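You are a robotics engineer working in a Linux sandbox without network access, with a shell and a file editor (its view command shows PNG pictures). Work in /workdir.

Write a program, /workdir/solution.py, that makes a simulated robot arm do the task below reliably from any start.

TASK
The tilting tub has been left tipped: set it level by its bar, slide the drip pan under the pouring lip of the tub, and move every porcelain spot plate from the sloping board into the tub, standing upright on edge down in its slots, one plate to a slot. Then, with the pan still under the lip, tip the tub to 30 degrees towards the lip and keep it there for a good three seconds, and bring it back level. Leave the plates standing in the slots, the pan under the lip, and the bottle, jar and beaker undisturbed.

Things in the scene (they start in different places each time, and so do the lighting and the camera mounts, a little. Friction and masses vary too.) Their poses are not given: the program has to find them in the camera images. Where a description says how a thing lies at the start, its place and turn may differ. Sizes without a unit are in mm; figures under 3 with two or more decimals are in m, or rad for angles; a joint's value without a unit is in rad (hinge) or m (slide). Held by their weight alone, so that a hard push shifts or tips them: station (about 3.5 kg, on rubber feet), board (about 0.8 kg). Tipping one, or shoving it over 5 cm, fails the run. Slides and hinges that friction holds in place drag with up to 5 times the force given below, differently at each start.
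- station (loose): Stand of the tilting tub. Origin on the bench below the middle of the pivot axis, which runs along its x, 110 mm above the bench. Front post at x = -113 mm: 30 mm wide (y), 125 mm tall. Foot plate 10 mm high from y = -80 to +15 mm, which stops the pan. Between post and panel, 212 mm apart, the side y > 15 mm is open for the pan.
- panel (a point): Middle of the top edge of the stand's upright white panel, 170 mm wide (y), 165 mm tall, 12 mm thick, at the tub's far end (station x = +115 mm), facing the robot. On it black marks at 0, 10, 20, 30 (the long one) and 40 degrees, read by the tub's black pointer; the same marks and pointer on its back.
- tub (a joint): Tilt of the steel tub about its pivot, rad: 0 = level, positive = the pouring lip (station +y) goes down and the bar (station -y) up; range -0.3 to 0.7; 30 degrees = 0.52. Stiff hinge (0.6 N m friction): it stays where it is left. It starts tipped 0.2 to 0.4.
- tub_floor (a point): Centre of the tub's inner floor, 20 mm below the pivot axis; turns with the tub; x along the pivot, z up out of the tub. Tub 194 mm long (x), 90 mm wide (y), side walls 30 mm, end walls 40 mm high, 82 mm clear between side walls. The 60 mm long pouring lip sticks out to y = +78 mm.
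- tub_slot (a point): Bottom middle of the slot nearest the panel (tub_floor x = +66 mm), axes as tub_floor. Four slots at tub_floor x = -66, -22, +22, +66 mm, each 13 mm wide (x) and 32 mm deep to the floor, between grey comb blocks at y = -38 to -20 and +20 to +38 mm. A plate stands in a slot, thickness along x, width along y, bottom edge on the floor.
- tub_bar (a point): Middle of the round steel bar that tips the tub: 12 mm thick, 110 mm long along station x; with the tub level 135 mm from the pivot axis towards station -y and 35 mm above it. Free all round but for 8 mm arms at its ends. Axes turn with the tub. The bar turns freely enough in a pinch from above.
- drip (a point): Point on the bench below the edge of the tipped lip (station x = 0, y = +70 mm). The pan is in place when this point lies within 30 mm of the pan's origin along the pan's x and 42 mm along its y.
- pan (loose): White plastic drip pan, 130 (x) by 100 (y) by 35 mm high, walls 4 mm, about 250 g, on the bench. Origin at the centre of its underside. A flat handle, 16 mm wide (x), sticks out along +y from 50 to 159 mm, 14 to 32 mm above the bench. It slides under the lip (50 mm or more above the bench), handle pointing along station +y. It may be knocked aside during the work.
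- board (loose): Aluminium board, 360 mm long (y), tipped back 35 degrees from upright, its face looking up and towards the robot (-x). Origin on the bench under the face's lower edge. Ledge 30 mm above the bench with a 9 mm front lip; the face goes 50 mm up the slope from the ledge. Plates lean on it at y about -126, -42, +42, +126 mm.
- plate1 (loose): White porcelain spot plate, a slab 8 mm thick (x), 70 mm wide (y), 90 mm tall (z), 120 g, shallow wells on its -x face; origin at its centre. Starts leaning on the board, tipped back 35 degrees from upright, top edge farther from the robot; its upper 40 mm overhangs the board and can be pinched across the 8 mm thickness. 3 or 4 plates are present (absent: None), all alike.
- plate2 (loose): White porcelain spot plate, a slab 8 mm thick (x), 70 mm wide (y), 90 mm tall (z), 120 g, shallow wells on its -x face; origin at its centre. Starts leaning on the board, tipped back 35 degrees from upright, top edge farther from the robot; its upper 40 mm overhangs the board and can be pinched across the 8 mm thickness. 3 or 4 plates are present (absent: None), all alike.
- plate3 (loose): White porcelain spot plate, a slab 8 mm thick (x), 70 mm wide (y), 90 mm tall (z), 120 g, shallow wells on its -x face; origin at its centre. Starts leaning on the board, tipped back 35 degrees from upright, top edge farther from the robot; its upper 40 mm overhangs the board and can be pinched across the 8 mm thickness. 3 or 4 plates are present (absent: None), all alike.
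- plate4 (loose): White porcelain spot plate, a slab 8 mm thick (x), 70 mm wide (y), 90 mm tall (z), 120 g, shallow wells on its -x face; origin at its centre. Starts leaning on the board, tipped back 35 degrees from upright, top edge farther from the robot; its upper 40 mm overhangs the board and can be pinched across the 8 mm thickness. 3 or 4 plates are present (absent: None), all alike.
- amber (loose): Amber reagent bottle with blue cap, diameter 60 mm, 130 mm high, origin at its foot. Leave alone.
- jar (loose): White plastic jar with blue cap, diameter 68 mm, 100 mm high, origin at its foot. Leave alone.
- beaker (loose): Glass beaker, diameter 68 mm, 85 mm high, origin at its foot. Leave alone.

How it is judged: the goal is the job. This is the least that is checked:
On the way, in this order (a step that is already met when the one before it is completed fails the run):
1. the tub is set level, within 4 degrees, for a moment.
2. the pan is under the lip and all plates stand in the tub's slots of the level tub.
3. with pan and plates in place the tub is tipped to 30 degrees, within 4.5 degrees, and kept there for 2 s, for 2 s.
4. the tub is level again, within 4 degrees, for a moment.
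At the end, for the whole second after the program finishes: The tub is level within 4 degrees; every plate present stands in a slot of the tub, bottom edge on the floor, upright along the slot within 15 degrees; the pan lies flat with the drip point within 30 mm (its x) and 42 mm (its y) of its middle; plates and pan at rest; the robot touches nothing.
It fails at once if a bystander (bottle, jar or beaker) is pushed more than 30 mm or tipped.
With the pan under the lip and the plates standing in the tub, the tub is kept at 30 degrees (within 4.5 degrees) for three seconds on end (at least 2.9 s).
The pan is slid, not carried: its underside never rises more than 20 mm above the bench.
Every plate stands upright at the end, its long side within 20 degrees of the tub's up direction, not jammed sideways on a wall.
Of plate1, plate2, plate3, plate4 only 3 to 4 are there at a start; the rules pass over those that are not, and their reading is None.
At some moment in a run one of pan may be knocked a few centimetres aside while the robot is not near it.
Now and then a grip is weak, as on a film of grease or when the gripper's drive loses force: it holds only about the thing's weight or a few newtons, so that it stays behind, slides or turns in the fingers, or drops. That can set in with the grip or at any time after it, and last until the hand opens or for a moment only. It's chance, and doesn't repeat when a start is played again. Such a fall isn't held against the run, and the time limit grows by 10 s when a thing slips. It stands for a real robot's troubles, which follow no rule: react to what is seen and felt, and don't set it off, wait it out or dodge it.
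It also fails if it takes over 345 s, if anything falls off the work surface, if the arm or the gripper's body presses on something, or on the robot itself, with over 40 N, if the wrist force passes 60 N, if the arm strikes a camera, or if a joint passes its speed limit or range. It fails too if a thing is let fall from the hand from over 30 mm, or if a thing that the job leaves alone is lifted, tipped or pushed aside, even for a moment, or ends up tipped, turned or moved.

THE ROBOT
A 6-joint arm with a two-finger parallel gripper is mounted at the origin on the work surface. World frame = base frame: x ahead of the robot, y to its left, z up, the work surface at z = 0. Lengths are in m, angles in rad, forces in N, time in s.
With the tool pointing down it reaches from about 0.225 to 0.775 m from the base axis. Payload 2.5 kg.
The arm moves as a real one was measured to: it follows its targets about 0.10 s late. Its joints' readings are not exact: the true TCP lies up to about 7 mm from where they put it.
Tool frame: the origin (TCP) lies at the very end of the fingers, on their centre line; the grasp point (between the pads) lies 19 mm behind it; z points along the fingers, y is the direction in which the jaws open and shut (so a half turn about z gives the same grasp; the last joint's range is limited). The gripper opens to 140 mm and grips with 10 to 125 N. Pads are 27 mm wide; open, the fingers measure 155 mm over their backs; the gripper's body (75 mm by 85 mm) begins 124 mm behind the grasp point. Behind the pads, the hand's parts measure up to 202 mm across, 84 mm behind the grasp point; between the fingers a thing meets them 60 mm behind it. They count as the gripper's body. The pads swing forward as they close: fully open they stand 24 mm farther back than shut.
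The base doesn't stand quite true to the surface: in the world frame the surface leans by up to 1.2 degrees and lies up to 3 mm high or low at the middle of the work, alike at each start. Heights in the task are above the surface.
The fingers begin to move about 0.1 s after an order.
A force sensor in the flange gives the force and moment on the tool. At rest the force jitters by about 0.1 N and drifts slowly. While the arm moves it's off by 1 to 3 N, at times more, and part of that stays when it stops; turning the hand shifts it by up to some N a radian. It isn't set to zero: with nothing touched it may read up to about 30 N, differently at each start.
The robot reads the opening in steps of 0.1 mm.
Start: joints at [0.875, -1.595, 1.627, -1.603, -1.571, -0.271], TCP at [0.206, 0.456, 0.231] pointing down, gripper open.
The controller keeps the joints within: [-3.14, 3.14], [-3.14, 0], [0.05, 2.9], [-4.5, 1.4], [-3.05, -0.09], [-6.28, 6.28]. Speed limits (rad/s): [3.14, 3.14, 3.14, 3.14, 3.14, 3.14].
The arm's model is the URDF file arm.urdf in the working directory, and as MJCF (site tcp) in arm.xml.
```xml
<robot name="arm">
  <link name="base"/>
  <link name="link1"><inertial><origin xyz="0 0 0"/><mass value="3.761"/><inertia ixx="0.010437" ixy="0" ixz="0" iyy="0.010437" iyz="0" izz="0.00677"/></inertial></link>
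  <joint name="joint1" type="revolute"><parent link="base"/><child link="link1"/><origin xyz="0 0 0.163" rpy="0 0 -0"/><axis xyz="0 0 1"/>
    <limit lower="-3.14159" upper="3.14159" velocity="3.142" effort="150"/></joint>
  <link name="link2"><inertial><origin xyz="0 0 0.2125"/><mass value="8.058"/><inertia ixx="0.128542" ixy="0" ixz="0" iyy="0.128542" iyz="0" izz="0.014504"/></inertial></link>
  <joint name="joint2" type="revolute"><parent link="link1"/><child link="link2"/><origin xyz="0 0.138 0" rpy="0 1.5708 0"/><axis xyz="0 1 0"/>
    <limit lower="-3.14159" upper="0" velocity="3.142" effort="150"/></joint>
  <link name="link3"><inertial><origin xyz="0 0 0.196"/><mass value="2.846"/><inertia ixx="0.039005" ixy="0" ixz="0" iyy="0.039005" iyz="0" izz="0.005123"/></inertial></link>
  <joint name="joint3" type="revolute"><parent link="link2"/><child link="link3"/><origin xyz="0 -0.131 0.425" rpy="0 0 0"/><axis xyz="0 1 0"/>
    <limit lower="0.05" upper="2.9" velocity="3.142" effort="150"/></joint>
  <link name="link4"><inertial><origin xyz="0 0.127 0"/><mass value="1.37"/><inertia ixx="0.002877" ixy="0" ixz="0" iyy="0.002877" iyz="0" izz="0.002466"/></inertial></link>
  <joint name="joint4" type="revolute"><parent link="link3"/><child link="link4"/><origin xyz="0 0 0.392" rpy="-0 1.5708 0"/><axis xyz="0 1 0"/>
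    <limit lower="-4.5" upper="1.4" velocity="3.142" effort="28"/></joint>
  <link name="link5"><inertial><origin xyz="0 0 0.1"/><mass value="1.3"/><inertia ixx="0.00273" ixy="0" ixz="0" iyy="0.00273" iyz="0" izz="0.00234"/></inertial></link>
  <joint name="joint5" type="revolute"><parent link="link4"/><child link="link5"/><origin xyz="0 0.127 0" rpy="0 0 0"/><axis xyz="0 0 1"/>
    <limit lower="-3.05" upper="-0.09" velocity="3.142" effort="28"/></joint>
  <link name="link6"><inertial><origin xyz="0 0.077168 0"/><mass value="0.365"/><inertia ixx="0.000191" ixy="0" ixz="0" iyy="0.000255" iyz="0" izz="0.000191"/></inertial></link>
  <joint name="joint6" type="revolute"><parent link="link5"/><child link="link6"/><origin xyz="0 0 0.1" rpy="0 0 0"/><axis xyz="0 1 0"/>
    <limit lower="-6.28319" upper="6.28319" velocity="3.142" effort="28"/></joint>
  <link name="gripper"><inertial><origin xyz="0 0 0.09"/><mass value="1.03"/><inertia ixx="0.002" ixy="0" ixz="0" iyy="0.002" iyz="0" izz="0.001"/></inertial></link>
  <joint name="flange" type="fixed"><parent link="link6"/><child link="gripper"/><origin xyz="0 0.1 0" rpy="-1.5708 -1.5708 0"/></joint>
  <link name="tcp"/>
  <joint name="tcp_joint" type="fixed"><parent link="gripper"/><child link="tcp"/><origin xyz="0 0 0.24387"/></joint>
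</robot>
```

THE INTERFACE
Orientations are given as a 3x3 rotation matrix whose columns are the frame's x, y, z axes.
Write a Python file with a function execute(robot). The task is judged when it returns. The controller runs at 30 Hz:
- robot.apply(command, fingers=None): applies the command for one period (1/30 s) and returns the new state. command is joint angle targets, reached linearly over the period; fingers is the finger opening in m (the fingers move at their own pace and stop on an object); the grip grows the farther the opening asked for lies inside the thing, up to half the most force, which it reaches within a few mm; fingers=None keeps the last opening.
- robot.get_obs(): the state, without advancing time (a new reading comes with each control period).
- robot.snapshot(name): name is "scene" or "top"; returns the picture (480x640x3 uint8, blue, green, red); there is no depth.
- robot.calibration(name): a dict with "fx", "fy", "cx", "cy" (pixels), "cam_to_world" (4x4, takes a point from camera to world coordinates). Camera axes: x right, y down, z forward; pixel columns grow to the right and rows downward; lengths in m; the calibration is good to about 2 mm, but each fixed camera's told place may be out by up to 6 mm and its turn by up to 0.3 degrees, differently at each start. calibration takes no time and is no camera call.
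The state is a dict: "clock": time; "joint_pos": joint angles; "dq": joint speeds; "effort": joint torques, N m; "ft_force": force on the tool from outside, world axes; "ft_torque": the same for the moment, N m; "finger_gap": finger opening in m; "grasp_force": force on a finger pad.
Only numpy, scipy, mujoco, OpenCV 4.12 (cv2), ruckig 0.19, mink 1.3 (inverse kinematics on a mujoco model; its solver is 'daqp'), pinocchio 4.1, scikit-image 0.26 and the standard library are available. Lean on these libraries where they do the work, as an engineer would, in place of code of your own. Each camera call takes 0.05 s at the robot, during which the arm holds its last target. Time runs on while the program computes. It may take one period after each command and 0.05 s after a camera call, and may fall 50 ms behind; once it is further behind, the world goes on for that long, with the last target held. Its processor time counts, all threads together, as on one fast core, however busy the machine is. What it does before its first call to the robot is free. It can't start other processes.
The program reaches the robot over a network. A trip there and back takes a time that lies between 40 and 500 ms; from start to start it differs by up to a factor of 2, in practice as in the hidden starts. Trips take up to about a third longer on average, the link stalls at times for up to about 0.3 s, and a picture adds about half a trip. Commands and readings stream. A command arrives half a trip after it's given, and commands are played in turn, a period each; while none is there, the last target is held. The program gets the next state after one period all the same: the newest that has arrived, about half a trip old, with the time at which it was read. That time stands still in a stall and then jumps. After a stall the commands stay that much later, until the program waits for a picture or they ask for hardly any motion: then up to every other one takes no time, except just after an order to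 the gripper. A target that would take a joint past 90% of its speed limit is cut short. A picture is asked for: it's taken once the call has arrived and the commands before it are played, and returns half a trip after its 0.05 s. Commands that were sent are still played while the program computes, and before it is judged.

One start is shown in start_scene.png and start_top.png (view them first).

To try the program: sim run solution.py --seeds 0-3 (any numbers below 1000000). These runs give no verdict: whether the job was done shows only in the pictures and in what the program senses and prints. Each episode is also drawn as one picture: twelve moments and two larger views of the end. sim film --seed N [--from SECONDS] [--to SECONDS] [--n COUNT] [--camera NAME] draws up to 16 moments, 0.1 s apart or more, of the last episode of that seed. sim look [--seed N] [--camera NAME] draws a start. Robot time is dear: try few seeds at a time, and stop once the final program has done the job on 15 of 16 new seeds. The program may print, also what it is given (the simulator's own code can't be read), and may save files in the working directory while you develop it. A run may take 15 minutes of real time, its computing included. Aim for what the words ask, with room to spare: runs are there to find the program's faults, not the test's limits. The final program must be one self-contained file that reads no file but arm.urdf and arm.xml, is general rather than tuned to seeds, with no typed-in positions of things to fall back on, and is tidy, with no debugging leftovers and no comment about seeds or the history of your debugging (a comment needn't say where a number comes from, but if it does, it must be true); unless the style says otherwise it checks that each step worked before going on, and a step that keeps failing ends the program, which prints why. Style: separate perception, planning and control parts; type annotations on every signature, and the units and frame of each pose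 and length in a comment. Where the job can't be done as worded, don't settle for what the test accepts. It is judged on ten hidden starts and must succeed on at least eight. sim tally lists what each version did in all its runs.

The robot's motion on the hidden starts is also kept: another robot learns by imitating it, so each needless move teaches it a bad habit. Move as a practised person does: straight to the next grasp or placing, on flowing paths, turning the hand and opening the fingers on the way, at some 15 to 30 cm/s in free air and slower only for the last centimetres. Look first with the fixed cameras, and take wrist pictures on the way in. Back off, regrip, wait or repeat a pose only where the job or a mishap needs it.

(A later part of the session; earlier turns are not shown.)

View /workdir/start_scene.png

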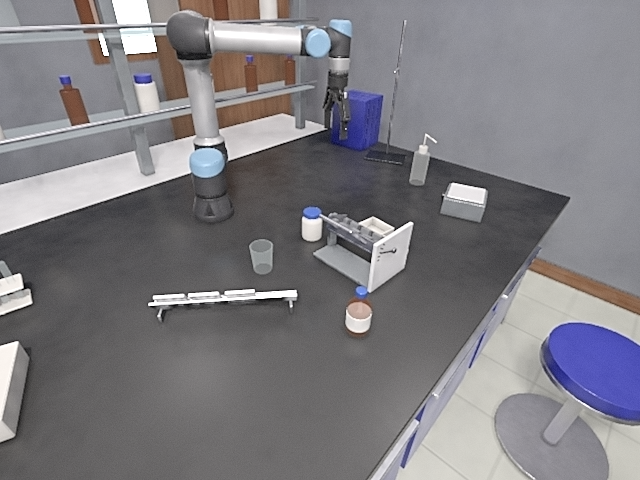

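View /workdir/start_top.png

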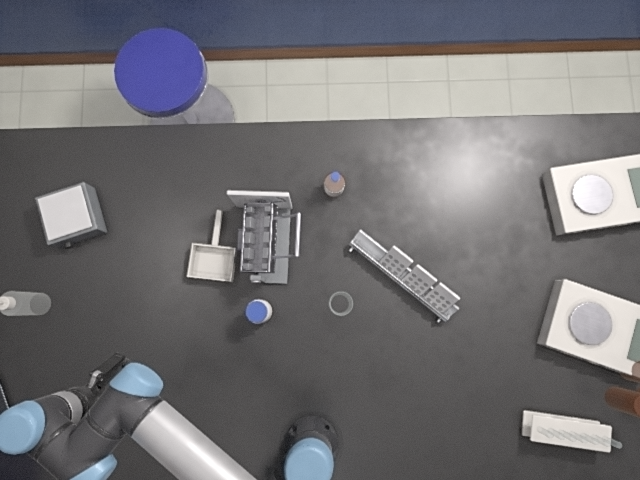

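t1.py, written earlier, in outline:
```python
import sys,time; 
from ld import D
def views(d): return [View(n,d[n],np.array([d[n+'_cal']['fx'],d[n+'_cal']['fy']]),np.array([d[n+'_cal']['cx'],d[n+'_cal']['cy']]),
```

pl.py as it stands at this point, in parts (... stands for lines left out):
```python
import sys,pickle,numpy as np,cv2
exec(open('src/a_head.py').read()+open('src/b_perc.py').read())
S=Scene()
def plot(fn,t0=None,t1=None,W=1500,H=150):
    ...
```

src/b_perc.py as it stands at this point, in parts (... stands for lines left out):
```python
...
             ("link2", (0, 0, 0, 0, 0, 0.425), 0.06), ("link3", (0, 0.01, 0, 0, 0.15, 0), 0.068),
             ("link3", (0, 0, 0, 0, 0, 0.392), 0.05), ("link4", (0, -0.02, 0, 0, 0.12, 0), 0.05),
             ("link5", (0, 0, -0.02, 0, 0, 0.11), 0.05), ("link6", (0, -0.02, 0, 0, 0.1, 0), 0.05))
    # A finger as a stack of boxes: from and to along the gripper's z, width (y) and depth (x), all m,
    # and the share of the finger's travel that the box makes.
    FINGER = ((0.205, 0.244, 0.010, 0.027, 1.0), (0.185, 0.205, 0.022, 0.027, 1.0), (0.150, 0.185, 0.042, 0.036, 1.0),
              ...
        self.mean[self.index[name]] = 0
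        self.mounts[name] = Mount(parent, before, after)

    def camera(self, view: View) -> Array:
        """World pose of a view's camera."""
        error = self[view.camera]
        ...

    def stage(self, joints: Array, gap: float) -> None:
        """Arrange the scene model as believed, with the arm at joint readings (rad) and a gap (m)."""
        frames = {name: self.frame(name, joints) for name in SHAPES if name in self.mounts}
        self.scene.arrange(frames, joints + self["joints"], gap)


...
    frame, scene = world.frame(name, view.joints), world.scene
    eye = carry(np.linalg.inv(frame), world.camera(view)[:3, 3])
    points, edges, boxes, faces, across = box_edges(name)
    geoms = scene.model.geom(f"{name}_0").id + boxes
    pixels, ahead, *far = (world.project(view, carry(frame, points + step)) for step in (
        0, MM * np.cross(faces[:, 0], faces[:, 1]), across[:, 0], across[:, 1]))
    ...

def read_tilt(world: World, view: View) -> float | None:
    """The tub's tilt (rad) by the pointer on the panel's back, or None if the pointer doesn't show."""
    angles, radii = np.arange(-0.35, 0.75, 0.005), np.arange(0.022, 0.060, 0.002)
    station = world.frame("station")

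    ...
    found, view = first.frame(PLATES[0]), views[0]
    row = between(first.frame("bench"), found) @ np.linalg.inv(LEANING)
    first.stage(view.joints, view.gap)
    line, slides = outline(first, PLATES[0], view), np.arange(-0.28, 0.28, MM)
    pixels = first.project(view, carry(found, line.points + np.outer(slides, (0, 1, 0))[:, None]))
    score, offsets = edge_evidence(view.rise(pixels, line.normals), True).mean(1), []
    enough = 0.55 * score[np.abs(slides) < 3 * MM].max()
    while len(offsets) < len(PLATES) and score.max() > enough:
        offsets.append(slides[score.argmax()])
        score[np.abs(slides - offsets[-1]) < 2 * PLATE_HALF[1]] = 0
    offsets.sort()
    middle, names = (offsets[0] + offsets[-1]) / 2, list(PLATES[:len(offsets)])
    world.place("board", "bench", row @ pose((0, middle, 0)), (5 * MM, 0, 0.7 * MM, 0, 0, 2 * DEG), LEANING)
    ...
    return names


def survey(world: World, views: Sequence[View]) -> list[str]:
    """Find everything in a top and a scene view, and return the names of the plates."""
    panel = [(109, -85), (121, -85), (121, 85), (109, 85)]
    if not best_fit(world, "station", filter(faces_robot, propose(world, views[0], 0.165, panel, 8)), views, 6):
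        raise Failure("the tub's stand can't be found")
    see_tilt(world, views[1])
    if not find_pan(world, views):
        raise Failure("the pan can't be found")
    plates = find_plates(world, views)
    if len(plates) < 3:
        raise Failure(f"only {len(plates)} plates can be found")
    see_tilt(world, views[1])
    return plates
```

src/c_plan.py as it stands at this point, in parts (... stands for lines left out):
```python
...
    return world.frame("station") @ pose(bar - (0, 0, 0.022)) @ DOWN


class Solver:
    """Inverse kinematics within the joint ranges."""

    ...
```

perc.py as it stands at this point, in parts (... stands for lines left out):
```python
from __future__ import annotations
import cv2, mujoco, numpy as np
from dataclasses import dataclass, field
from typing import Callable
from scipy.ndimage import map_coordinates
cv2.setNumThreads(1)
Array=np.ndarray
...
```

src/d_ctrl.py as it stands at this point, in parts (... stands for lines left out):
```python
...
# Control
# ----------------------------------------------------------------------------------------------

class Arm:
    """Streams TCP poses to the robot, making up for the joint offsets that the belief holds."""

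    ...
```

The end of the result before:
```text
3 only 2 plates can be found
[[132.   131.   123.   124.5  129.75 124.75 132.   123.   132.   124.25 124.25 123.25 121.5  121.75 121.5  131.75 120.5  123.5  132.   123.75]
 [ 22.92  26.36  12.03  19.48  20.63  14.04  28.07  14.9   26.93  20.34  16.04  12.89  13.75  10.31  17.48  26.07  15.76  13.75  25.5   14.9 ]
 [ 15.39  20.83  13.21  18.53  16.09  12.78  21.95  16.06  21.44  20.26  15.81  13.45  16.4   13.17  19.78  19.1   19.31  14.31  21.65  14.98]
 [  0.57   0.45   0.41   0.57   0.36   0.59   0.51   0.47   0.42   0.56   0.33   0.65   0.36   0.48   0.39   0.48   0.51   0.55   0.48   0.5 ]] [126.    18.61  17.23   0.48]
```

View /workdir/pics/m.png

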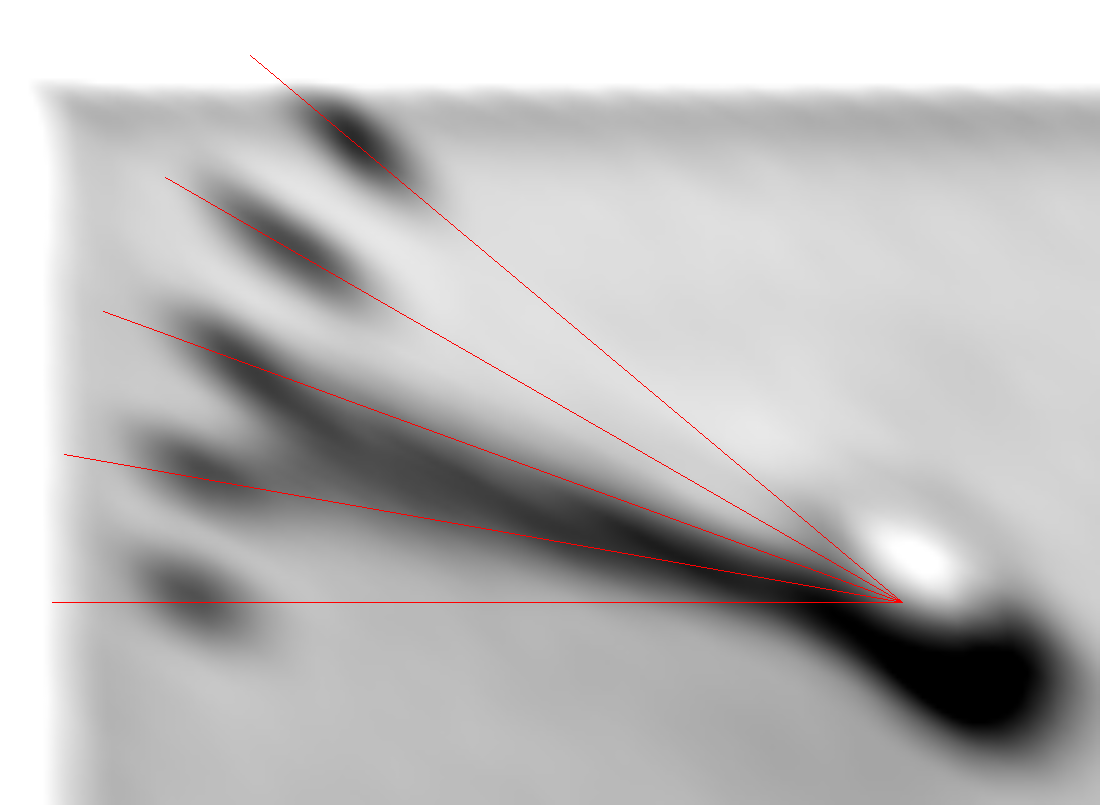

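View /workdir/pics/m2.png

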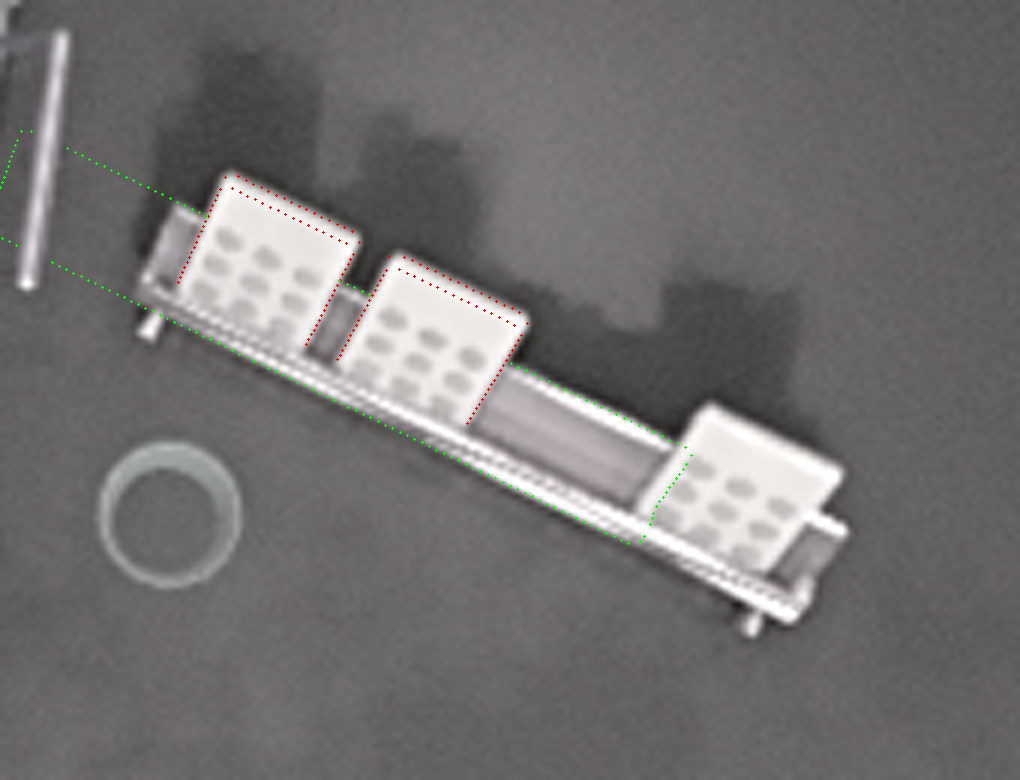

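```bash
cd /workdir; python - <<'E'
s=open('src/b_perc.py').read()
a=s.index('    line, slides = outline(first'); b=s.index('    while len(offsets)')
s=s[:a]+'''    line, slides = outline(first, PLATES[0], view), np.arange(-0.28, 0.28, MM)
    score, offsets = np.zeros(len(slides)), []
    for skew in np.linspace(-2 * DEG, 2 * DEG, 9):
        shifts = np.outer(slides, carry(row, (skew, 1, 0)) - row[:3, 3]) @ first.frame("bench")[:3, :3].T
        pixels = first.project(view, carry(found, line.points) + shifts[:, None])
        score = np.maximum(score, edge_evidence(view.rise(pixels, line.normals), True).mean(1))
    enough = 0.6 * score[np.abs(slides) < 3 * MM].max()
'''+s[b:]
s=s.replace("np.arange(0.022, 0.060, 0.002)","np.arange(0.028, 0.061, 0.002)")
s=s.replace('''    def camera(self, view''','''    def confine(self, name: str, before: Array, free: Sequence[bool]) -> None:
        """Put a thing at a pose in its parent's frame, leaving only the free unknowns in doubt."""
        own = self.index[name]
        fixed = own[~np.array(free)]
        self.mean[own] = self.cov[fixed] = self.cov[:, fixed] = 0
        self.mounts[name] = Mount(self.mounts[name].parent, before, self.mounts[name].after)

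    def camera(self, view''')
s+='''def refit(world: World, names: Sequence[str], views: Sequence[View], reach: int, enough: float = 0.55) -> bool:
    """Refine things near their believed poses, if the views bear them out there."""
    trial = world.branch()
    share, count = fit(trial, names, views, reach)
    if share >= enough and count >= 12:
        world.adopt(trial)
    note('  refit',names,[v.camera for v in views],share,count)  # DEV
    return share >= enough and count >= 12


def feel_pinch(world: World, name: str, point: Array, axis: int, joints: Array, aside: float = 0.0) -> bool:
    """Learn that a rod lies between the jaws at joint readings (rad), off their middle by aside (m).

    The rod passes through a point (m) along an axis of its thing's frame.
    """
    def residual() -> Array:
        rod = between(world.frame("hand", joints), world.frame(name))
        ends = carry(rod, [point, point + 0.1 * np.eye(3)[axis]])
        return np.array([ends[0, 1] - aside, ends[1, 1] - ends[0, 1]])
    return world.observe(residual, (0.5 * MM, 0.4 * MM if name == "pan" else 1.0), world.chain(name) + ["joints"])


def track_pan(world: World, views: Sequence[View]) -> None:
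    """Confirm the pan where it is believed to be, or find it again after a knock."""
    if not refit(world, ["pan"], views, 3, 0.6) and not find_pan(world, views):
        raise Failure("the pan can't be found")


def take_in_hand(world: World, name: str, joints: Array) -> None:
    """The jaws have shut on a plate: it keeps its place in their plane and is squared to them."""
    world.remount(name, "hand", joints)
    held = world.mounts[name].before.copy()
    normal = np.array([0, np.sign(held[1, 0]), 0])
    up = held[:3, 2] * (1, 0, 1) / np.hypot(held[0, 2], held[2, 2])
    held[:3, :3], held[1, 3] = np.c_[normal, np.cross(up, normal), up], 0
    world.confine(name, held, (False, True, True, True, False, False))
    world.loosen(name, (0.2 * MM, 0.7 * MM, 3 * MM, 1.5 * DEG, 0, 0))


'''
open('src/b_perc.py','w').write(s)

s=open('src/c_plan.py').read()
s=s.replace('class Solver:','''def slot_frame(world: World, slot: int) -> Array:
    """World pose of a plate standing in the middle of a slot."""
    return world.frame("tub") @ pose((SLOTS[slot], 0, FLOOR + PLATE_HALF[2]))


def pan_goal(world: World) -> Array:
    """World pose of the pan under the lip, a little short of the foot plate."""
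    return world.frame("station") @ pose((0, DRIP[1] + 3 * MM, 0))


def pan_in_place(world: World) -> bool:
    """Whether the drip point lies over the pan with room to spare, the handle pointing outwards."""
    pan = between(world.frame("station"), world.frame("pan"))
    drip = carry(np.linalg.inv(pan), DRIP)
    return bool(abs(drip[0]) < 0.018 and abs(drip[1]) < 0.025 and abs(heading(pan)) < 25 * DEG)


def plan_slide(world: World, present: Array) -> list[Array]:
    """World TCP poses that take the pan by its handle and slide it under the lip with the most room."""
    station = world.frame("station")
    start, goal = between(station, world.frame("pan")), between(station, pan_goal(world))[:2, 3]
    origin, yaw = start[:2, 3], heading(start)
    share = np.linspace(0, 1, 13)
    best, room = None, -np.inf
    for swing, (along, lean) in itertools.product(
            (0, 0.04, 0.08), ((0.11, 0), (0.085, 0), (0.135, 0), (0.085, -20 * DEG), (0.135, 15 * DEG), (0.085, -32 * DEG))):
        mouth = goal + (0, 0.4 * np.linalg.norm(origin - goal) + swing)
        points = BPoly(np.array([origin, origin + (0, swing), mouth, goal])[:, None], [0, 1])(share)
        yaws = yaw * np.cos(np.minimum(share / 0.8, 1) * np.pi / 2) ** 1.5
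        pans = [station @ pose((*point, 0), (0, 0, turn)) for point, turn in zip(points, np.nan_to_num(yaws))]
        grip = pose((0, along, HANDLE_GRIP_HEIGHT), (-lean, 0, 0)) @ QUARTER @ DOWN
        grip = between(pans[0], nearest_turn(pans[0] @ grip, present))
        least = min([clearance(world, backed(pan @ grip, back), PAN_OPENING, ignore=("pan",))
                     for pan in (pans[0], pans[-1]) for back in (0, 0.04, 0.08)]
                    + [clearance(world, pan @ grip, 0.016, carried={"pan": pan}) for pan in pans[1:-2]])
        if least > room:
            best, room = [pan @ grip for pan in pans], least
            choice=(swing,along,lean)  # DEV
        if room > 0.018:
            break
    note('slide plan',room,choice,origin,yaw/DEG)  # DEV
    return best


def clearance(world: World, hand: Array, gap: float, carried: dict[str, Array] | None = None,
              ignore: Sequence[str] = ()) -> float:
    """Least distance (m, up to 3 cm) from the hand at a world pose, and what it carries, to the other things."""
    carried = carried or {}
    frames = {name: world.frame(name) for name in world.things
              if name not in (*ignore, *carried) and "joints" not in world.chain(name)}
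    world.scene.arrange({**frames, **carried, "hand": hand}, gap)
    return world.scene.distance(["hand", *carried], frames)


class Solver:''')
open('src/c_plan.py','w').write(s)

s=open('src/b_perc.py').read()
a=s.index('    # A finger as a stack'); b=s.index('    def cast(')
s=s[:a]+'''    # A finger as a stack of boxes: from and to along the TCP's z, width (y) and depth (x), all m,
    # and the share of the finger's travel that the box makes.
    FINGER = ((-0.039, 0.0, 0.010, 0.027, 1.0), (-0.059, -0.039, 0.022, 0.027, 1.0), (-0.094, -0.059, 0.042, 0.036, 1.0),
              (-0.129, -0.094, 0.054, 0.038, 0.65), (-0.184, -0.129, 0.064, 0.038, 0.3))

    def __init__(self) -> None:
        spec = mujoco.MjSpec.from_file("arm.xml")
        kinds = mujoco.mjtGeom
        for link, ends, radius in self.LINKS:
            spec.body(link).add_geom(type=kinds.mjGEOM_CAPSULE, fromto=ends, size=(radius, 0, 0))
        bodies = {name: spec.worldbody.add_body(name=name, mocap=True) for name in ("hand", *SHAPES, *BYSTANDERS)}
        for side, (near, far, width, depth, _) in itertools.product((1, -1), self.FINGER):
            bodies["hand"].add_geom(type=kinds.mjGEOM_BOX, pos=(0, side * width / 2, (near + far) / 2),
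                                    size=(depth / 2, width / 2, (far - near) / 2))
        bodies["hand"].add_geom(type=kinds.mjGEOM_BOX, pos=(0, 0, -0.194), size=(0.0375, 0.0425, 0.051))
        for name, boxes in SHAPES.items():
            for limits, _ in boxes:
                limits = np.reshape(limits, (3, 2)) * MM
                bodies[name].add_geom(type=kinds.mjGEOM_BOX, pos=limits.mean(1), size=np.ptp(limits, axis=1) / 2)
        for name, (radius, height) in BYSTANDERS.items():
            bodies[name].add_geom(type=kinds.mjGEOM_CYLINDER, pos=(0, 0, height / 2), size=(radius, height / 2, 0))
        for geom in spec.geoms:
            geom.contype = geom.conaffinity = 0
        self.model = spec.compile()
        self.data = mujoco.MjData(self.model)
        self.geoms = {name: np.flatnonzero(self.model.geom_bodyid == self.model.body(name).id) for name in bodies}
        self.white = np.zeros(self.model.ngeom + 1, bool)  # the spare last entry stands for "no hit"
        for name, boxes in SHAPES.items():
            self.white[self.geoms[name]] = [white for _, white in boxes]
        self.on_arm = np.r_[self.model.body_mocapid[self.model.geom_bodyid] < 0, False]
        self.on_arm[self.geoms["hand"]] = True

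    def tcp(self, joints: Array) -> Array:
        """World pose of the TCP at the given joint angles (rad)."""
        self.data.qpos[:] = joints
        mujoco.mj_kinematics(self.model, self.data)
        out = np.eye(4)
        out[:3, :3], out[:3, 3] = self.data.site_xmat[0].reshape(3, 3), self.data.site_xpos[0]
        return out

    def arrange(self, frames: dict[str, Array], gap: float, joints: Array | None = None) -> None:
        """Put things and hand at their world poses (the rest out of sight), with a gap (m) and joint angles (rad)."""
        self.data.mocap_pos[:] = (0, 0, -9)
        for name, frame in frames.items():
            index = self.model.body(name).mocapid[0]
            self.data.mocap_pos[index] = frame[:3, 3]
            mujoco.mju_mat2Quat(self.data.mocap_quat[index], frame[:3, :3].ravel())
        self.model.geom_pos[self.geoms["hand"][:-1], 1] = [
            side * (width + share * gap) / 2 for side, (_, _, width, _, share) in itertools.product((1, -1), self.FINGER)]
        self.tcp(self.data.qpos if joints is None else joints)

    def distance(self, movers: Iterable[str], others: Iterable[str]) -> float:
        """Least distance (m, up to 3 cm) between two groups of things as arranged."""
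        first, second = (np.concatenate([self.geoms[name] for name in group]) for group in (movers, others))
        centres, bounds = self.data.geom_xpos, self.model.geom_rbound
        apart = np.linalg.norm(centres[first, None] - centres[second], axis=2) - bounds[first, None] - bounds[second]
        return min((mujoco.mj_geomDistance(self.model, self.data, first[i], second[j], 0.03, None)
                    for i, j in np.argwhere(apart < 0.03)), default=0.03)

'''+s[b:]
s=s.replace('scene.model.geom(f"{name}_0").id + boxes','scene.geoms[name][boxes]')
s=s.replace('''        frames = {name: self.frame(name, joints) for name in SHAPES if name in self.mounts}
        self.scene.arrange(frames, joints + self["joints"], gap)''','''        frames = {name: self.frame(name, joints) for name in ("hand", *self.things)}
        self.scene.arrange(frames, gap, joints + self["joints"])''')
s=s.replace('''    @property
    def tilt''','''    @property
    def things(self) -> list[str]:
        """The solid things whose poses are known."""
        return [name for name in self.mounts if name != "bench"]

    @property
    def tilt''')
s=s.replace('''def survey(''','''def find_capped(world: World, view: View) -> None:
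    """Place the jar and the bottle by their blue caps in a top view."""
    blue, green, red = np.moveaxis(view.image.astype(int), 2, 0)
    _, _, stats, centres = cv2.connectedComponentsWithStats(((blue > green + 35) & (green < red + 45)).astype(np.uint8))
    for area, centre in zip(stats[1:, cv2.CC_STAT_AREA], centres[1:]):
        spot, rim = world.lift(view, centre + [(0, 0), (np.sqrt(area / np.pi), 0)], 0.1)
        radius = np.linalg.norm(rim - spot)
        if 0.009 < radius < 0.045 and spot[0] > 0 and REACH[0] < np.hypot(*spot[:2]) < REACH[1] + 0.1:
            name = "jar" if radius > 0.024 else "amber"
            foot = world.lift(view, centre[None], BYSTANDERS[name][1])[0] * (1, 1, 0)
            world.place(name, "bench", pose(foot), [0] * 6)


def survey(''')
s=s.replace('''    see_tilt(world, views[1])
    if not find_pan''','''    see_tilt(world, views[1])
    find_capped(world, views[0])
    if not find_pan''')
open('src/b_perc.py','w').write(s)

s=open('src/a_head.py').read()
s=s.replace('from scipy.ndimage','from scipy.interpolate import BPoly\nfrom scipy.ndimage')
s=s.replace('REACH =','''BYSTANDERS = {"amber": (0.030, 0.130), "jar": (0.034, 0.100), "beaker": (0.034, 0.085)}  # radius and height, m
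SLOTS = (-0.066, -0.022, 0.022, 0.066)    # m, x in the tub's frame
FLOOR, COMB_TOP = -0.020, 0.012           # m, z in the tub's frame
DRIP = np.array([0.0, 0.070, 0.0])        # m, station frame
REACH =''')
open('src/a_head.py','w').write(s)
s=open('src/c_plan.py').read()
s=s.replace('DOWN =','''HANDLE_GRIP_HEIGHT = 0.014   # m, of the TCP above the bench
PAN_OPENING = 0.044      # m
DOWN =''')
open('src/c_plan.py','w').write(s)

s=open('src/d_ctrl.py').read()
a=s.index('    def move('); b=s.index('    def wait(')
s=s[:a]+'''    def move(self, *stops: Stop, blend: float = 0.45, until: Callable[[], bool] | None = None) -> bool:
        """Pass through the stops; False if the condition ended the move, by default a bump."""
        until = until or self.bump(BUMP)
        for frame, gap in smooth_path(self.target, self.gap, stops, blend):
            self.send(frame, gap)
            if until():
                return False
        return True

    def bump(self, limit: float, direction: Array | None = None) -> Callable[[], bool]:
        """A test for the force having changed by limit (N) in the last half second, along a world direction if given."""
        recent = deque([self.force], maxlen=15)

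        def test() -> bool:
            recent.append(self.force)
            change = np.mean(list(recent)[-2:], 0) - np.median(list(recent)[:5], 0)
            return bool((np.linalg.norm(change) if direction is None else change @ direction) > limit)
        return test

    def settle(self, until: Callable[[], bool] = lambda: False) -> bool:
        """Hold the target until the readings have caught up with it; False if the condition came first."""
        for _ in range(30):
            if np.abs(self.state["dq"]).max() < 0.02 and np.linalg.norm((self.target - self.reading)[:3, 3]) < 1.5 * MM:
                break
            self.send()
            if until():
                return False
        return True

    def recoil(self, frame: Array) -> None:
        """Go back quickly to a world pose just left, to take the load off a contact."""
        self.move(Stop(frame, 0.1), blend=0.1, until=lambda: False)

    def fingers(self, gap: float) -> None:
        """Ask for an opening (m) and wait until the fingers have reached it or stopped on something."""
        first, gaps = self.state["finger_gap"], {}
        for _ in range(45):
            self.send(gap=gap)
            gaps[self.state["clock"]] = now = self.state["finger_gap"]
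            last = list(gaps.values())[-3:]
            if abs(now - gap) < 0.3 * MM or (abs(now - first) > MM and len(last) == 3 and np.ptp(last) < 0.25 * MM):
                break

'''+s[b:]
s=s.replace('class Arm:','BUMP = 12.0   # N, change of force that counts as a collision in free air\n\n\nclass Arm:')
open('src/d_ctrl.py','w').write(s)
s=open('src/a_head.py').read()
s=s.replace('from dataclasses','from collections import deque\nfrom dataclasses')
open('src/a_head.py','w').write(s)
E
cat > src/e_job.py <<'E'
# ----------------------------------------------------------------------------------------------
# The job
# ----------------------------------------------------------------------------------------------

TRAVEL_HEIGHT = 0.215     # m above the bench, of the fingertips over the station
STIFFNESS = 6000.0        # N/m, sideways, between the joint readings and a pinched bar
BAR_THICKNESS = 0.012     # m
PLATE_DEPTH = 0.029       # m, how far the fingertips reach down a plate
PLATE_OPENING, PLATE_GRIP, SLOT_OPENING = 0.030, 0.006, 0.022   # m


class Job:
    def __init__(self, robot: Any) -> None:
        self.world = World(Scene())
        self.arm = Arm(robot, self.world, Solver())
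        self.plates = survey(self.world, self.arm.look("top", "scene"))
        self.rest_force = self.arm.force
        self.bar_felt = False

    def above(self, frame: Array, height: float) -> Array:
        """A world pose, raised if need be to a height (m) above the bench."""
        return raised(frame, max(0.0, height - between(self.world.frame("bench"), frame)[2, 3]))

    def go(self, *stops: Stop) -> None:
        if not self.arm.move(*stops):
            self.arm.recoil(self.arm.reading)
            raise Failure("the hand ran into something")

    # --- the tub ---

    def reach_bar(self) -> None:
        arm, world = self.arm, self.world
        grasp = nearest_turn(bar_grasp(world, world.tilt), arm.target)
        opening = 0.026 if self.bar_felt else 0.042
        self.go(Stop(self.above(arm.target, TRAVEL_HEIGHT)), Stop(self.above(raised(grasp, 0.06), TRAVEL_HEIGHT), gap=opening),
                Stop(raised(grasp, 0.025)), Stop(grasp, 0.09))

    def pinch_bar(self) -> None:
        """Close slowly until one finger touches the bar, then centre the hand on it and grip."""
        arm, world = self.arm, self.world
        start, forces, aside = arm.target, [], 0.0
        for step, gap in enumerate(np.arange(arm.gap, 0, -0.022 * PERIOD)):
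            arm.send(gap=max(gap, BAR_THICKNESS - MM))
            forces.append(arm.force)
            if step < 8:
                self.rest_force = np.mean(forces[-4:], 0)
                continue
            push = (arm.force - self.rest_force) @ start[:3, 1]
            if arm.state["grasp_force"] > 0.4 or abs(push) > 2.5 or arm.state["finger_gap"] < BAR_THICKNESS:
                aside = np.sign(push) * max(arm.state["finger_gap"] - BAR_THICKNESS, 0) / 2 + push / STIFFNESS
                break
        joints = np.array(arm.state["joint_pos"])
        centred = start @ pose((0, aside + between(start, arm.reading)[1, 3], 0))
        ok=feel_pinch(world, "tub", BAR, 0, joints, aside)
        note('bar aside',aside*1e3,push,ok)  # DEV
        self.bar_felt = True
        centred = arm.target @ between(start, centred)
        arm.move(Stop(centred, 0.04, BAR_THICKNESS), blend=0.15, until=lambda: False)
        arm.fingers(0.004)

    def turn_tub(self, goal: float) -> bool:
        """Carry the pinched bar along its arc to a tilt (rad), yielding sideways; False if it is left behind."""
        arm, world = self.arm, self.world
        first, start = world.tilt, arm.target
        origin, side = bar_grasp(world, first)[:3, 3], world.frame("station")[:3, 1]
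        sense = np.sign(goal - first)
        tilts = np.linspace(first, goal + sense * 0.7 * DEG, 8)[1:]
        stops = [Stop(pose(bar_grasp(world, tilt)[:3, 3] - origin) @ start, 0.05) for tilt in tilts]
        give, wanted = 0.0, 3.0 if sense > 0 else 0.0
        for frame, _ in smooth_path(start, arm.gap, stops):
            push = (arm.force - self.rest_force) @ side
            if -sense * push > 12 or np.linalg.norm(arm.force - self.rest_force) > 40:
                return False
            give = np.clip(give + (push - wanted) / STIFFNESS * PERIOD / 0.4, -4 * MM, 4 * MM)
            arm.send(pose(give * side) @ frame)
        note('turned give',give*1e3,arm.force-self.rest_force)  # DEV
        return True

    def see_station(self, views: Sequence[View]) -> None:
        """Refresh the stand, which a push on the bar may have shifted, and the tilt; the last view is the scene's."""
        old=self.world.frame('station')  # DEV
        self.world.loosen("station", (1.5 * MM, 2 * MM, 0, 0, 0, 0.7 * DEG))
        if not refit(self.world, ["station"], views, 4, 0.45):
            raise Failure("the tub's stand can't be found again")
        see_tilt(self.world, views[-1])
        note('station moved',twist(between(old,self.world.frame('station')))[[0,1,5]]*[1e3,1e3,57.3],'tilt',self.world.tilt/DEG)  # DEV

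    def set_tub(self, goal: float) -> None:
        """With the bar pinched, bring the tub to a tilt (rad) and confirm it by the pointer."""
        arm, world = self.arm, self.world
        for _ in range(5):
            followed = self.turn_tub(goal)
            if not followed:
                arm.fingers(0.042)
            arm.wait(0.1)
            self.see_station(arm.look("scene"))
            if followed and abs(world.tilt - goal) < 2 * DEG:
                return
            if not followed or abs(world.tilt - goal) > 5 * DEG:
                arm.fingers(0.042)
                self.go(Stop(nearest_turn(bar_grasp(world, world.tilt), arm.target), 0.08))
                self.pinch_bar()
        raise Failure(f"the tub won't come to {goal / DEG:.0f} degrees")

    # --- the pan ---

    def slide_pan(self) -> None:
        arm, world = self.arm, self.world
        path = plan_slide(world, arm.target)
        self.go(Stop(self.above(arm.target, TRAVEL_HEIGHT), gap=PAN_OPENING),
                Stop(self.above(backed(path[0], 0.17), TRAVEL_HEIGHT)), Stop(backed(path[0], 0.04)), Stop(path[0], 0.07))
        arm.fingers(0.010)
        note('pan grip',arm.state['finger_gap']*1e3,arm.state['grasp_force'])  # DEV
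        arm.move(*(Stop(frame, 0.16) for frame in path[1:-1]), Stop(path[-1], 0.08), until=arm.bump(22))
        arm.settle()
        joints, grip = np.array(arm.state["joint_pos"]), between(world.frame("pan"), path[0])
        arm.fingers(PAN_OPENING)
        rest = between(world.frame("bench"), world.frame("hand", joints) @ np.linalg.inv(grip))
        world.place("pan", "bench", pose((*rest[:2, 3], 0), (0, 0, heading(rest))), ON_BENCH)
        self.pan_release = (np.array([0, grip[1, 3], 0.023]), joints)

    # --- the plates ---

    def pick(self, name: str) -> None:
        arm, world = self.arm, self.world
        grasp = world.frame(name) @ pose((0, 0, PLATE_HALF[2] - PLATE_DEPTH)) @ QUARTER @ DOWN
        grasp = nearest_turn(grasp, arm.target)
        clear = self.above(arm.target, TRAVEL_HEIGHT)
        stops = [Stop(clear)]
        if between(world.frame("station"), clear)[1, 3] > 0.08:
            stops = [Stop(self.above(backed(arm.target, 0.17), TRAVEL_HEIGHT)), Stop(self.above(nearest_turn(world.frame("station") @ pose((0, -0.1, 0)) @ QUARTER @ DOWN, clear), TRAVEL_HEIGHT+0.01))]
        self.go(*stops, Stop(backed(grasp, 0.095), gap=PLATE_OPENING), Stop(backed(grasp, 0.04)), Stop(grasp, 0.08))
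        arm.wait(0.1, PLATE_GRIP)
        views = arm.look("top")
        arm.fingers(PLATE_GRIP)
        note('plate grip',arm.state['finger_gap']*1e3,arm.state['grasp_force'])  # DEV
        if self.pan_release:
            self.world.loosen("station", (0.3 * MM, 0.3 * MM, 0, 0, 0, 0.1 * DEG))
            refit(world, ["station"], views, 2)
        track_pan(world, views)
        if self.pan_release:
            h=world.frame('hand',self.pan_release[1])  # DEV
            ok=feel_pinch(world, "pan", self.pan_release[0], 1, self.pan_release[1])
            note('pan pinch',ok,(world.frame('hand',self.pan_release[1])-h)[:3,3]*1e3,world['joints']/DEG)  # DEV
            self.pan_release = None
        note('pan at',twist(between(world.frame('station'),world.frame('pan')))[[0,1,5]]*[1e3,1e3,57.3])  # DEV
        for p in self.done[-1:]:  # DEV
            b=world.branch(); r=fit(b,[p],views,3); note('  slotted',p,r,(carry(between(b.frame('tub'),b.frame(p)),(0,0,.045))-world.mounts[p].before[:3,3])*1e3)  # DEV
        take_in_hand(world, name, np.array(arm.state["joint_pos"]))

    def holding(self, name: str, plate: Array) -> Array:
        """World TCP pose that puts the held plate at a world pose."""
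        joints = self.arm.command
        return plate @ between(self.world.frame(name, joints), self.world.frame("hand", joints))

    def insert(self, name: str, slot: int) -> None:
        arm, world = self.arm, self.world
        def over(height: float, x: float = 0.0, y: float = 0.0) -> Array:
            return self.holding(name, slot_frame(world, slot) @ pose((x, y, height)))
        lifted = backed(arm.target, 0.06)
        entry = over(0.105, y=BAR[1])
        middle = lifted.copy(); middle[2,3] = entry[2,3]-0.01
        self.go(Stop(backed(arm.target, 0.02), 0.1), Stop(lifted), Stop(middle), Stop(entry), Stop(over(0.065)))
        arm.wait(0.1)
        views = arm.look("scene")
        old=world.frame(name,arm.command)  # DEV
        refit(world, [name], views, 3, 0.4)
        note('held',twist(between(old,world.frame(name,arm.command)))[:4]*[1e3,1e3,1e3,57.3],arm.state['finger_gap']*1e3,arm.state['grasp_force'])  # DEV
        v,J=world.linearise(lambda: between(world.frame('tub'),world.frame(name,arm.command))[:3,3],world.chain(name)+world.chain('tub')); note('sd',np.sqrt(np.diag(J@world.cov@J.T))*1e3)  # DEV
        up, depth = world.frame("tub")[:3, 2], COMB_TOP - FLOOR
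        for x in (0, 3.5 * MM, -3.5 * MM, 7 * MM, -7 * MM):
            touch = arm.bump(4.0, up)
            if arm.move(Stop(over(depth + 0.006, x), 0.1), Stop(over(depth - 0.008, x), 0.025), Stop(over(0.005, x), 0.06),
                        Stop(over(-0.003, x), 0.018), blend=0.25, until=touch):
                arm.settle(touch)
            contact = arm.reading
            height = between(slot_frame(world, slot), world.frame(name, arm.state["joint_pos"]))[2, 3]
            note('contact',x*1e3,height*1e3)  # DEV
            if height < depth / 2:
                arm.recoil(raised(contact,0.5*MM))
                break
            arm.recoil(raised(contact, 4 * MM))
        else:
            raise Failure("a plate won't go into its slot")
        arm.wait(0.1, SLOT_OPENING)
        views = arm.look("top")
        arm.fingers(SLOT_OPENING)
        world.place(name, "tub", between(world.frame("tub"), slot_frame(world, slot)), (2 * MM, 3 * MM, 0, 0, 4 * DEG, 2 * DEG))
        self.done.append(name)
        left=[p for p in self.plates if p not in self.done]
        if left:
            old=world.frame(left[0])  # DEV
            world.loosen("board", (2 * MM, 1 * MM, 0, 0, 0, 0.7 * DEG))
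            refit(world, left, views, 3)
            note('board moved',twist(between(old,world.frame(left[0])))[:3]*1e3)  # DEV

    def run(self) -> None:
        arm, world = self.arm, self.world
        self.done=[]
        note(self.plates,world.tilt/DEG,world.things)
        self.reach_bar(); self.pinch_bar(); self.set_tub(0.0)
        arm.wait(0.1, 0.03)
        views = arm.look("top")
        arm.fingers(0.03)
        track_pan(world, views)
        self.slide_pan()
        for slot, name in enumerate(reversed(self.plates)):
            self.pick(name); self.insert(name, slot)
        self.reach_bar()
        views = arm.look("top","scene")
        track_pan(world, views)
        note('pan at',twist(between(world.frame('station'),world.frame('pan')))[[0,1,5]]*[1e3,1e3,57.3])  # DEV
        self.pinch_bar(); self.set_tub(30*DEG)
        arm.wait(3.0); views = arm.look("top","scene"); self.see_station(views)
        self.set_tub(0.0)
        arm.fingers(0.03)
        self.go(Stop(raised(arm.target,0.1)))
        views = arm.look("top","scene"); self.see_station(views); track_pan(world, views)
        note('pan at',twist(between(world.frame('station'),world.frame('pan')))[[0,1,5]]*[1e3,1e3,57.3])  # DEV


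def execute(robot: Any) -> None:
    try:
        Job(robot).run()
    except Failure as failure:
        print(f"Stopped: {failure}.")
E
cat > mk.sh <<'E'
cd /workdir; cat src/a_head.py src/b_perc.py src/c_plan.py src/d_ctrl.py src/e_job.py src/z_log.py > dev.py
cat src/a_head.py src/b_perc.py src/c_plan.py src/d_ctrl.py src/e_job.py | grep -v '# DEV$' > solution.py
E
cat > t4.py <<'E'
from t1 import *
exec(open('src/c_plan.py').read())
note=print
sol=Solver()
for i,d in enumerate(D):
    w=World(S); V=views(d); P=survey(w,V); w.set_tilt(0,0.01)
    t=time.process_time(); p=plan_slide(w,bar_grasp(w,0)); t=time.process_time()-t
    q=d['obs']['joint_pos']; q=sol.solve(w.frame('station')@pose((0,0,.2))@QUARTER@DOWN@HALF,q,30); out=[]
    for n in P:
        g=nearest_turn(w.frame(n)@pose((0,0,.016))@QUARTER@DOWN,S.tcp(q))
        for back in (0,.095):
            qq=sol.solve(backed(g,back),q,60); out.append((qq[2],np.linalg.norm((S.tcp(qq)-backed(g,back))[:3,3])*1e3))
    print(i,len(P),w.things[2:4],round(t,2),np.array(out).T.tolist() and np.array(out)[:,0],np.array(out)[:,1].max().round(1))
E
export OMP_NUM_THREADS=1 OPENBLAS_NUM_THREADS=1; python t4.py
```

```text
slide plan 0.021498480096964517 (0, 0.085, 0) [-0.11  0.18] -98.58987111665435
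0 4 ['amber', 'jar'] 0.05 [0.91 0.16 0.9  0.08 0.83 0.08 0.7  0.08] 15.3
slide plan 0.022584443824320555 (0, 0.11, 0) [-0.18  0.16] -91.21884406520887
1 4 ['amber', 'jar'] 0.03 [1.16 0.71 1.14 0.68 1.09 0.61 0.99 0.43] 0.0
slide plan 0.03 (0, 0.11, 0) [-0.09  0.27] -94.9736485701123
2 3 ['amber', 'jar'] 0.02 [1.03 0.5  1.05 0.53 1.   0.44] 0.0
slide plan 0.03 (0, 0.11, 0) [-0.17  0.24] -80.56689507824662
3 3 ['amber', 'jar'] 0.03 [1.06 0.55 1.1  0.62 1.06 0.55] 0.0
slide plan 0.0238436779242328 (0.04, 0.135, 0) [-0.07  0.15] -82.86275529673127
4 3 ['amber', 'jar'] 0.2 [1.   0.44 0.94 0.27 0.81 0.08] 6.9
slide plan 0.03 (0, 0.11, 0) [-0.13  0.28] -77.42980677128628
5 3 ['amber', 'jar'] 0.02 [0.84 0.08 0.75 0.08 0.58 0.08] 22.9
slide plan 0.03 (0, 0.11, 0) [-0.03  0.27] -90.26883311428577
6 3 ['amber', 'jar'] 0.02 [1.22 0.8  1.21 0.79 1.08 0.61] 0.0
slide plan 0.01784716587821083 (0, 0.085, -0.3490658503988659) [-0.12  0.16] -93.6950699212997
7 3 ['amber', 'jar'] 0.4 [0.47 0.08 0.58 0.08 0.54 0.08] 29.9
slide plan 0.03 (0, 0.11, 0) [-0.06  0.26] -106.58723240966442
8 4 ['amber', 'jar'] 0.02 [0.84 0.08 0.83 0.08 0.77 0.08 0.64 0.08] 19.6
slide plan 0.03 (0, 0.11, 0) [-0.02  0.2 ] -84.36150341105817
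9 4 ['amber', 'jar'] 0.03 [1.16 0.71 1.14 0.68 1.09 0.6  0.98 0.41] 0.0
slide plan 0.03 (0, 0.11, 0) [-0.15  0.23] -82.97592876825024
10 4 ['amber', 'jar'] 0.02 [1.06 0.54 1.07 0.57 1.05 0.53 0.99 0.41] 0.0
slide plan 0.03 (0, 0.11, 0) [-0.13  0.3 ] -74.0901101540558
11 3 ['amber', 'jar'] 0.02 [0.91 0.16 0.93 0.22 0.81 0.08] 7.6
slide plan 0.03 (0, 0.11, 0) [-0.11  0.18] -59.529968622463976
12 4 ['amber', 'jar'] 0.03 [0.6  0.08 0.67 0.08 0.67 0.08 0.61 0.08] 23.0
slide plan 0.03 (0, 0.11, 0) [-0.1  0.2] -90.5348412679628
13 4 ['amber', 'jar'] 0.02 [1.19 0.76 1.23 0.81 1.22 0.8  1.18 0.75] 0.0
slide plan 0.0 (0, 0.085, -0.5585053606381855) [-0.1   0.15] -93.24315834899748
14 3 ['amber', 'jar'] 0.39 [0.98 0.38 0.95 0.31 0.88 0.08] 1.9
slide plan 0.0 (0, 0.085, -0.5585053606381855) [-0.11  0.12] -82.34010644890476
15 3 ['amber', 'jar'] 0.39 [0.87 0.08 0.85 0.08 0.78 0.08] 10.3
slide plan 0.03 (0, 0.11, 0) [-0.09  0.27] -94.0796935674021
16 4 ['amber', 'jar'] 0.02 [1.3  0.9  1.26 0.86 1.2  0.78 1.09 0.63] 0.0
slide plan 0.03 (0, 0.11, 0) [-0.09  0.24] -94.21622937466671
17 3 ['amber', 'jar'] 0.02 [0.9  0.1  0.91 0.12 0.77 0.08] 11.0
slide plan 0.02999961269279251 (0, 0.085, 0) [-0.17  0.15] -91.9574278385127
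18 3 ['amber', 'jar'] 0.04 [1.11 0.63 1.11 0.63 0.98 0.41] 0.0
slide plan 0.03 (0, 0.11, 0) [-0.07  0.23] -80.02476106619793
19 3 ['amber', 'jar'] 0.02 [1.13 0.66 1.05 0.54 0.93 0.28] 0.0
```

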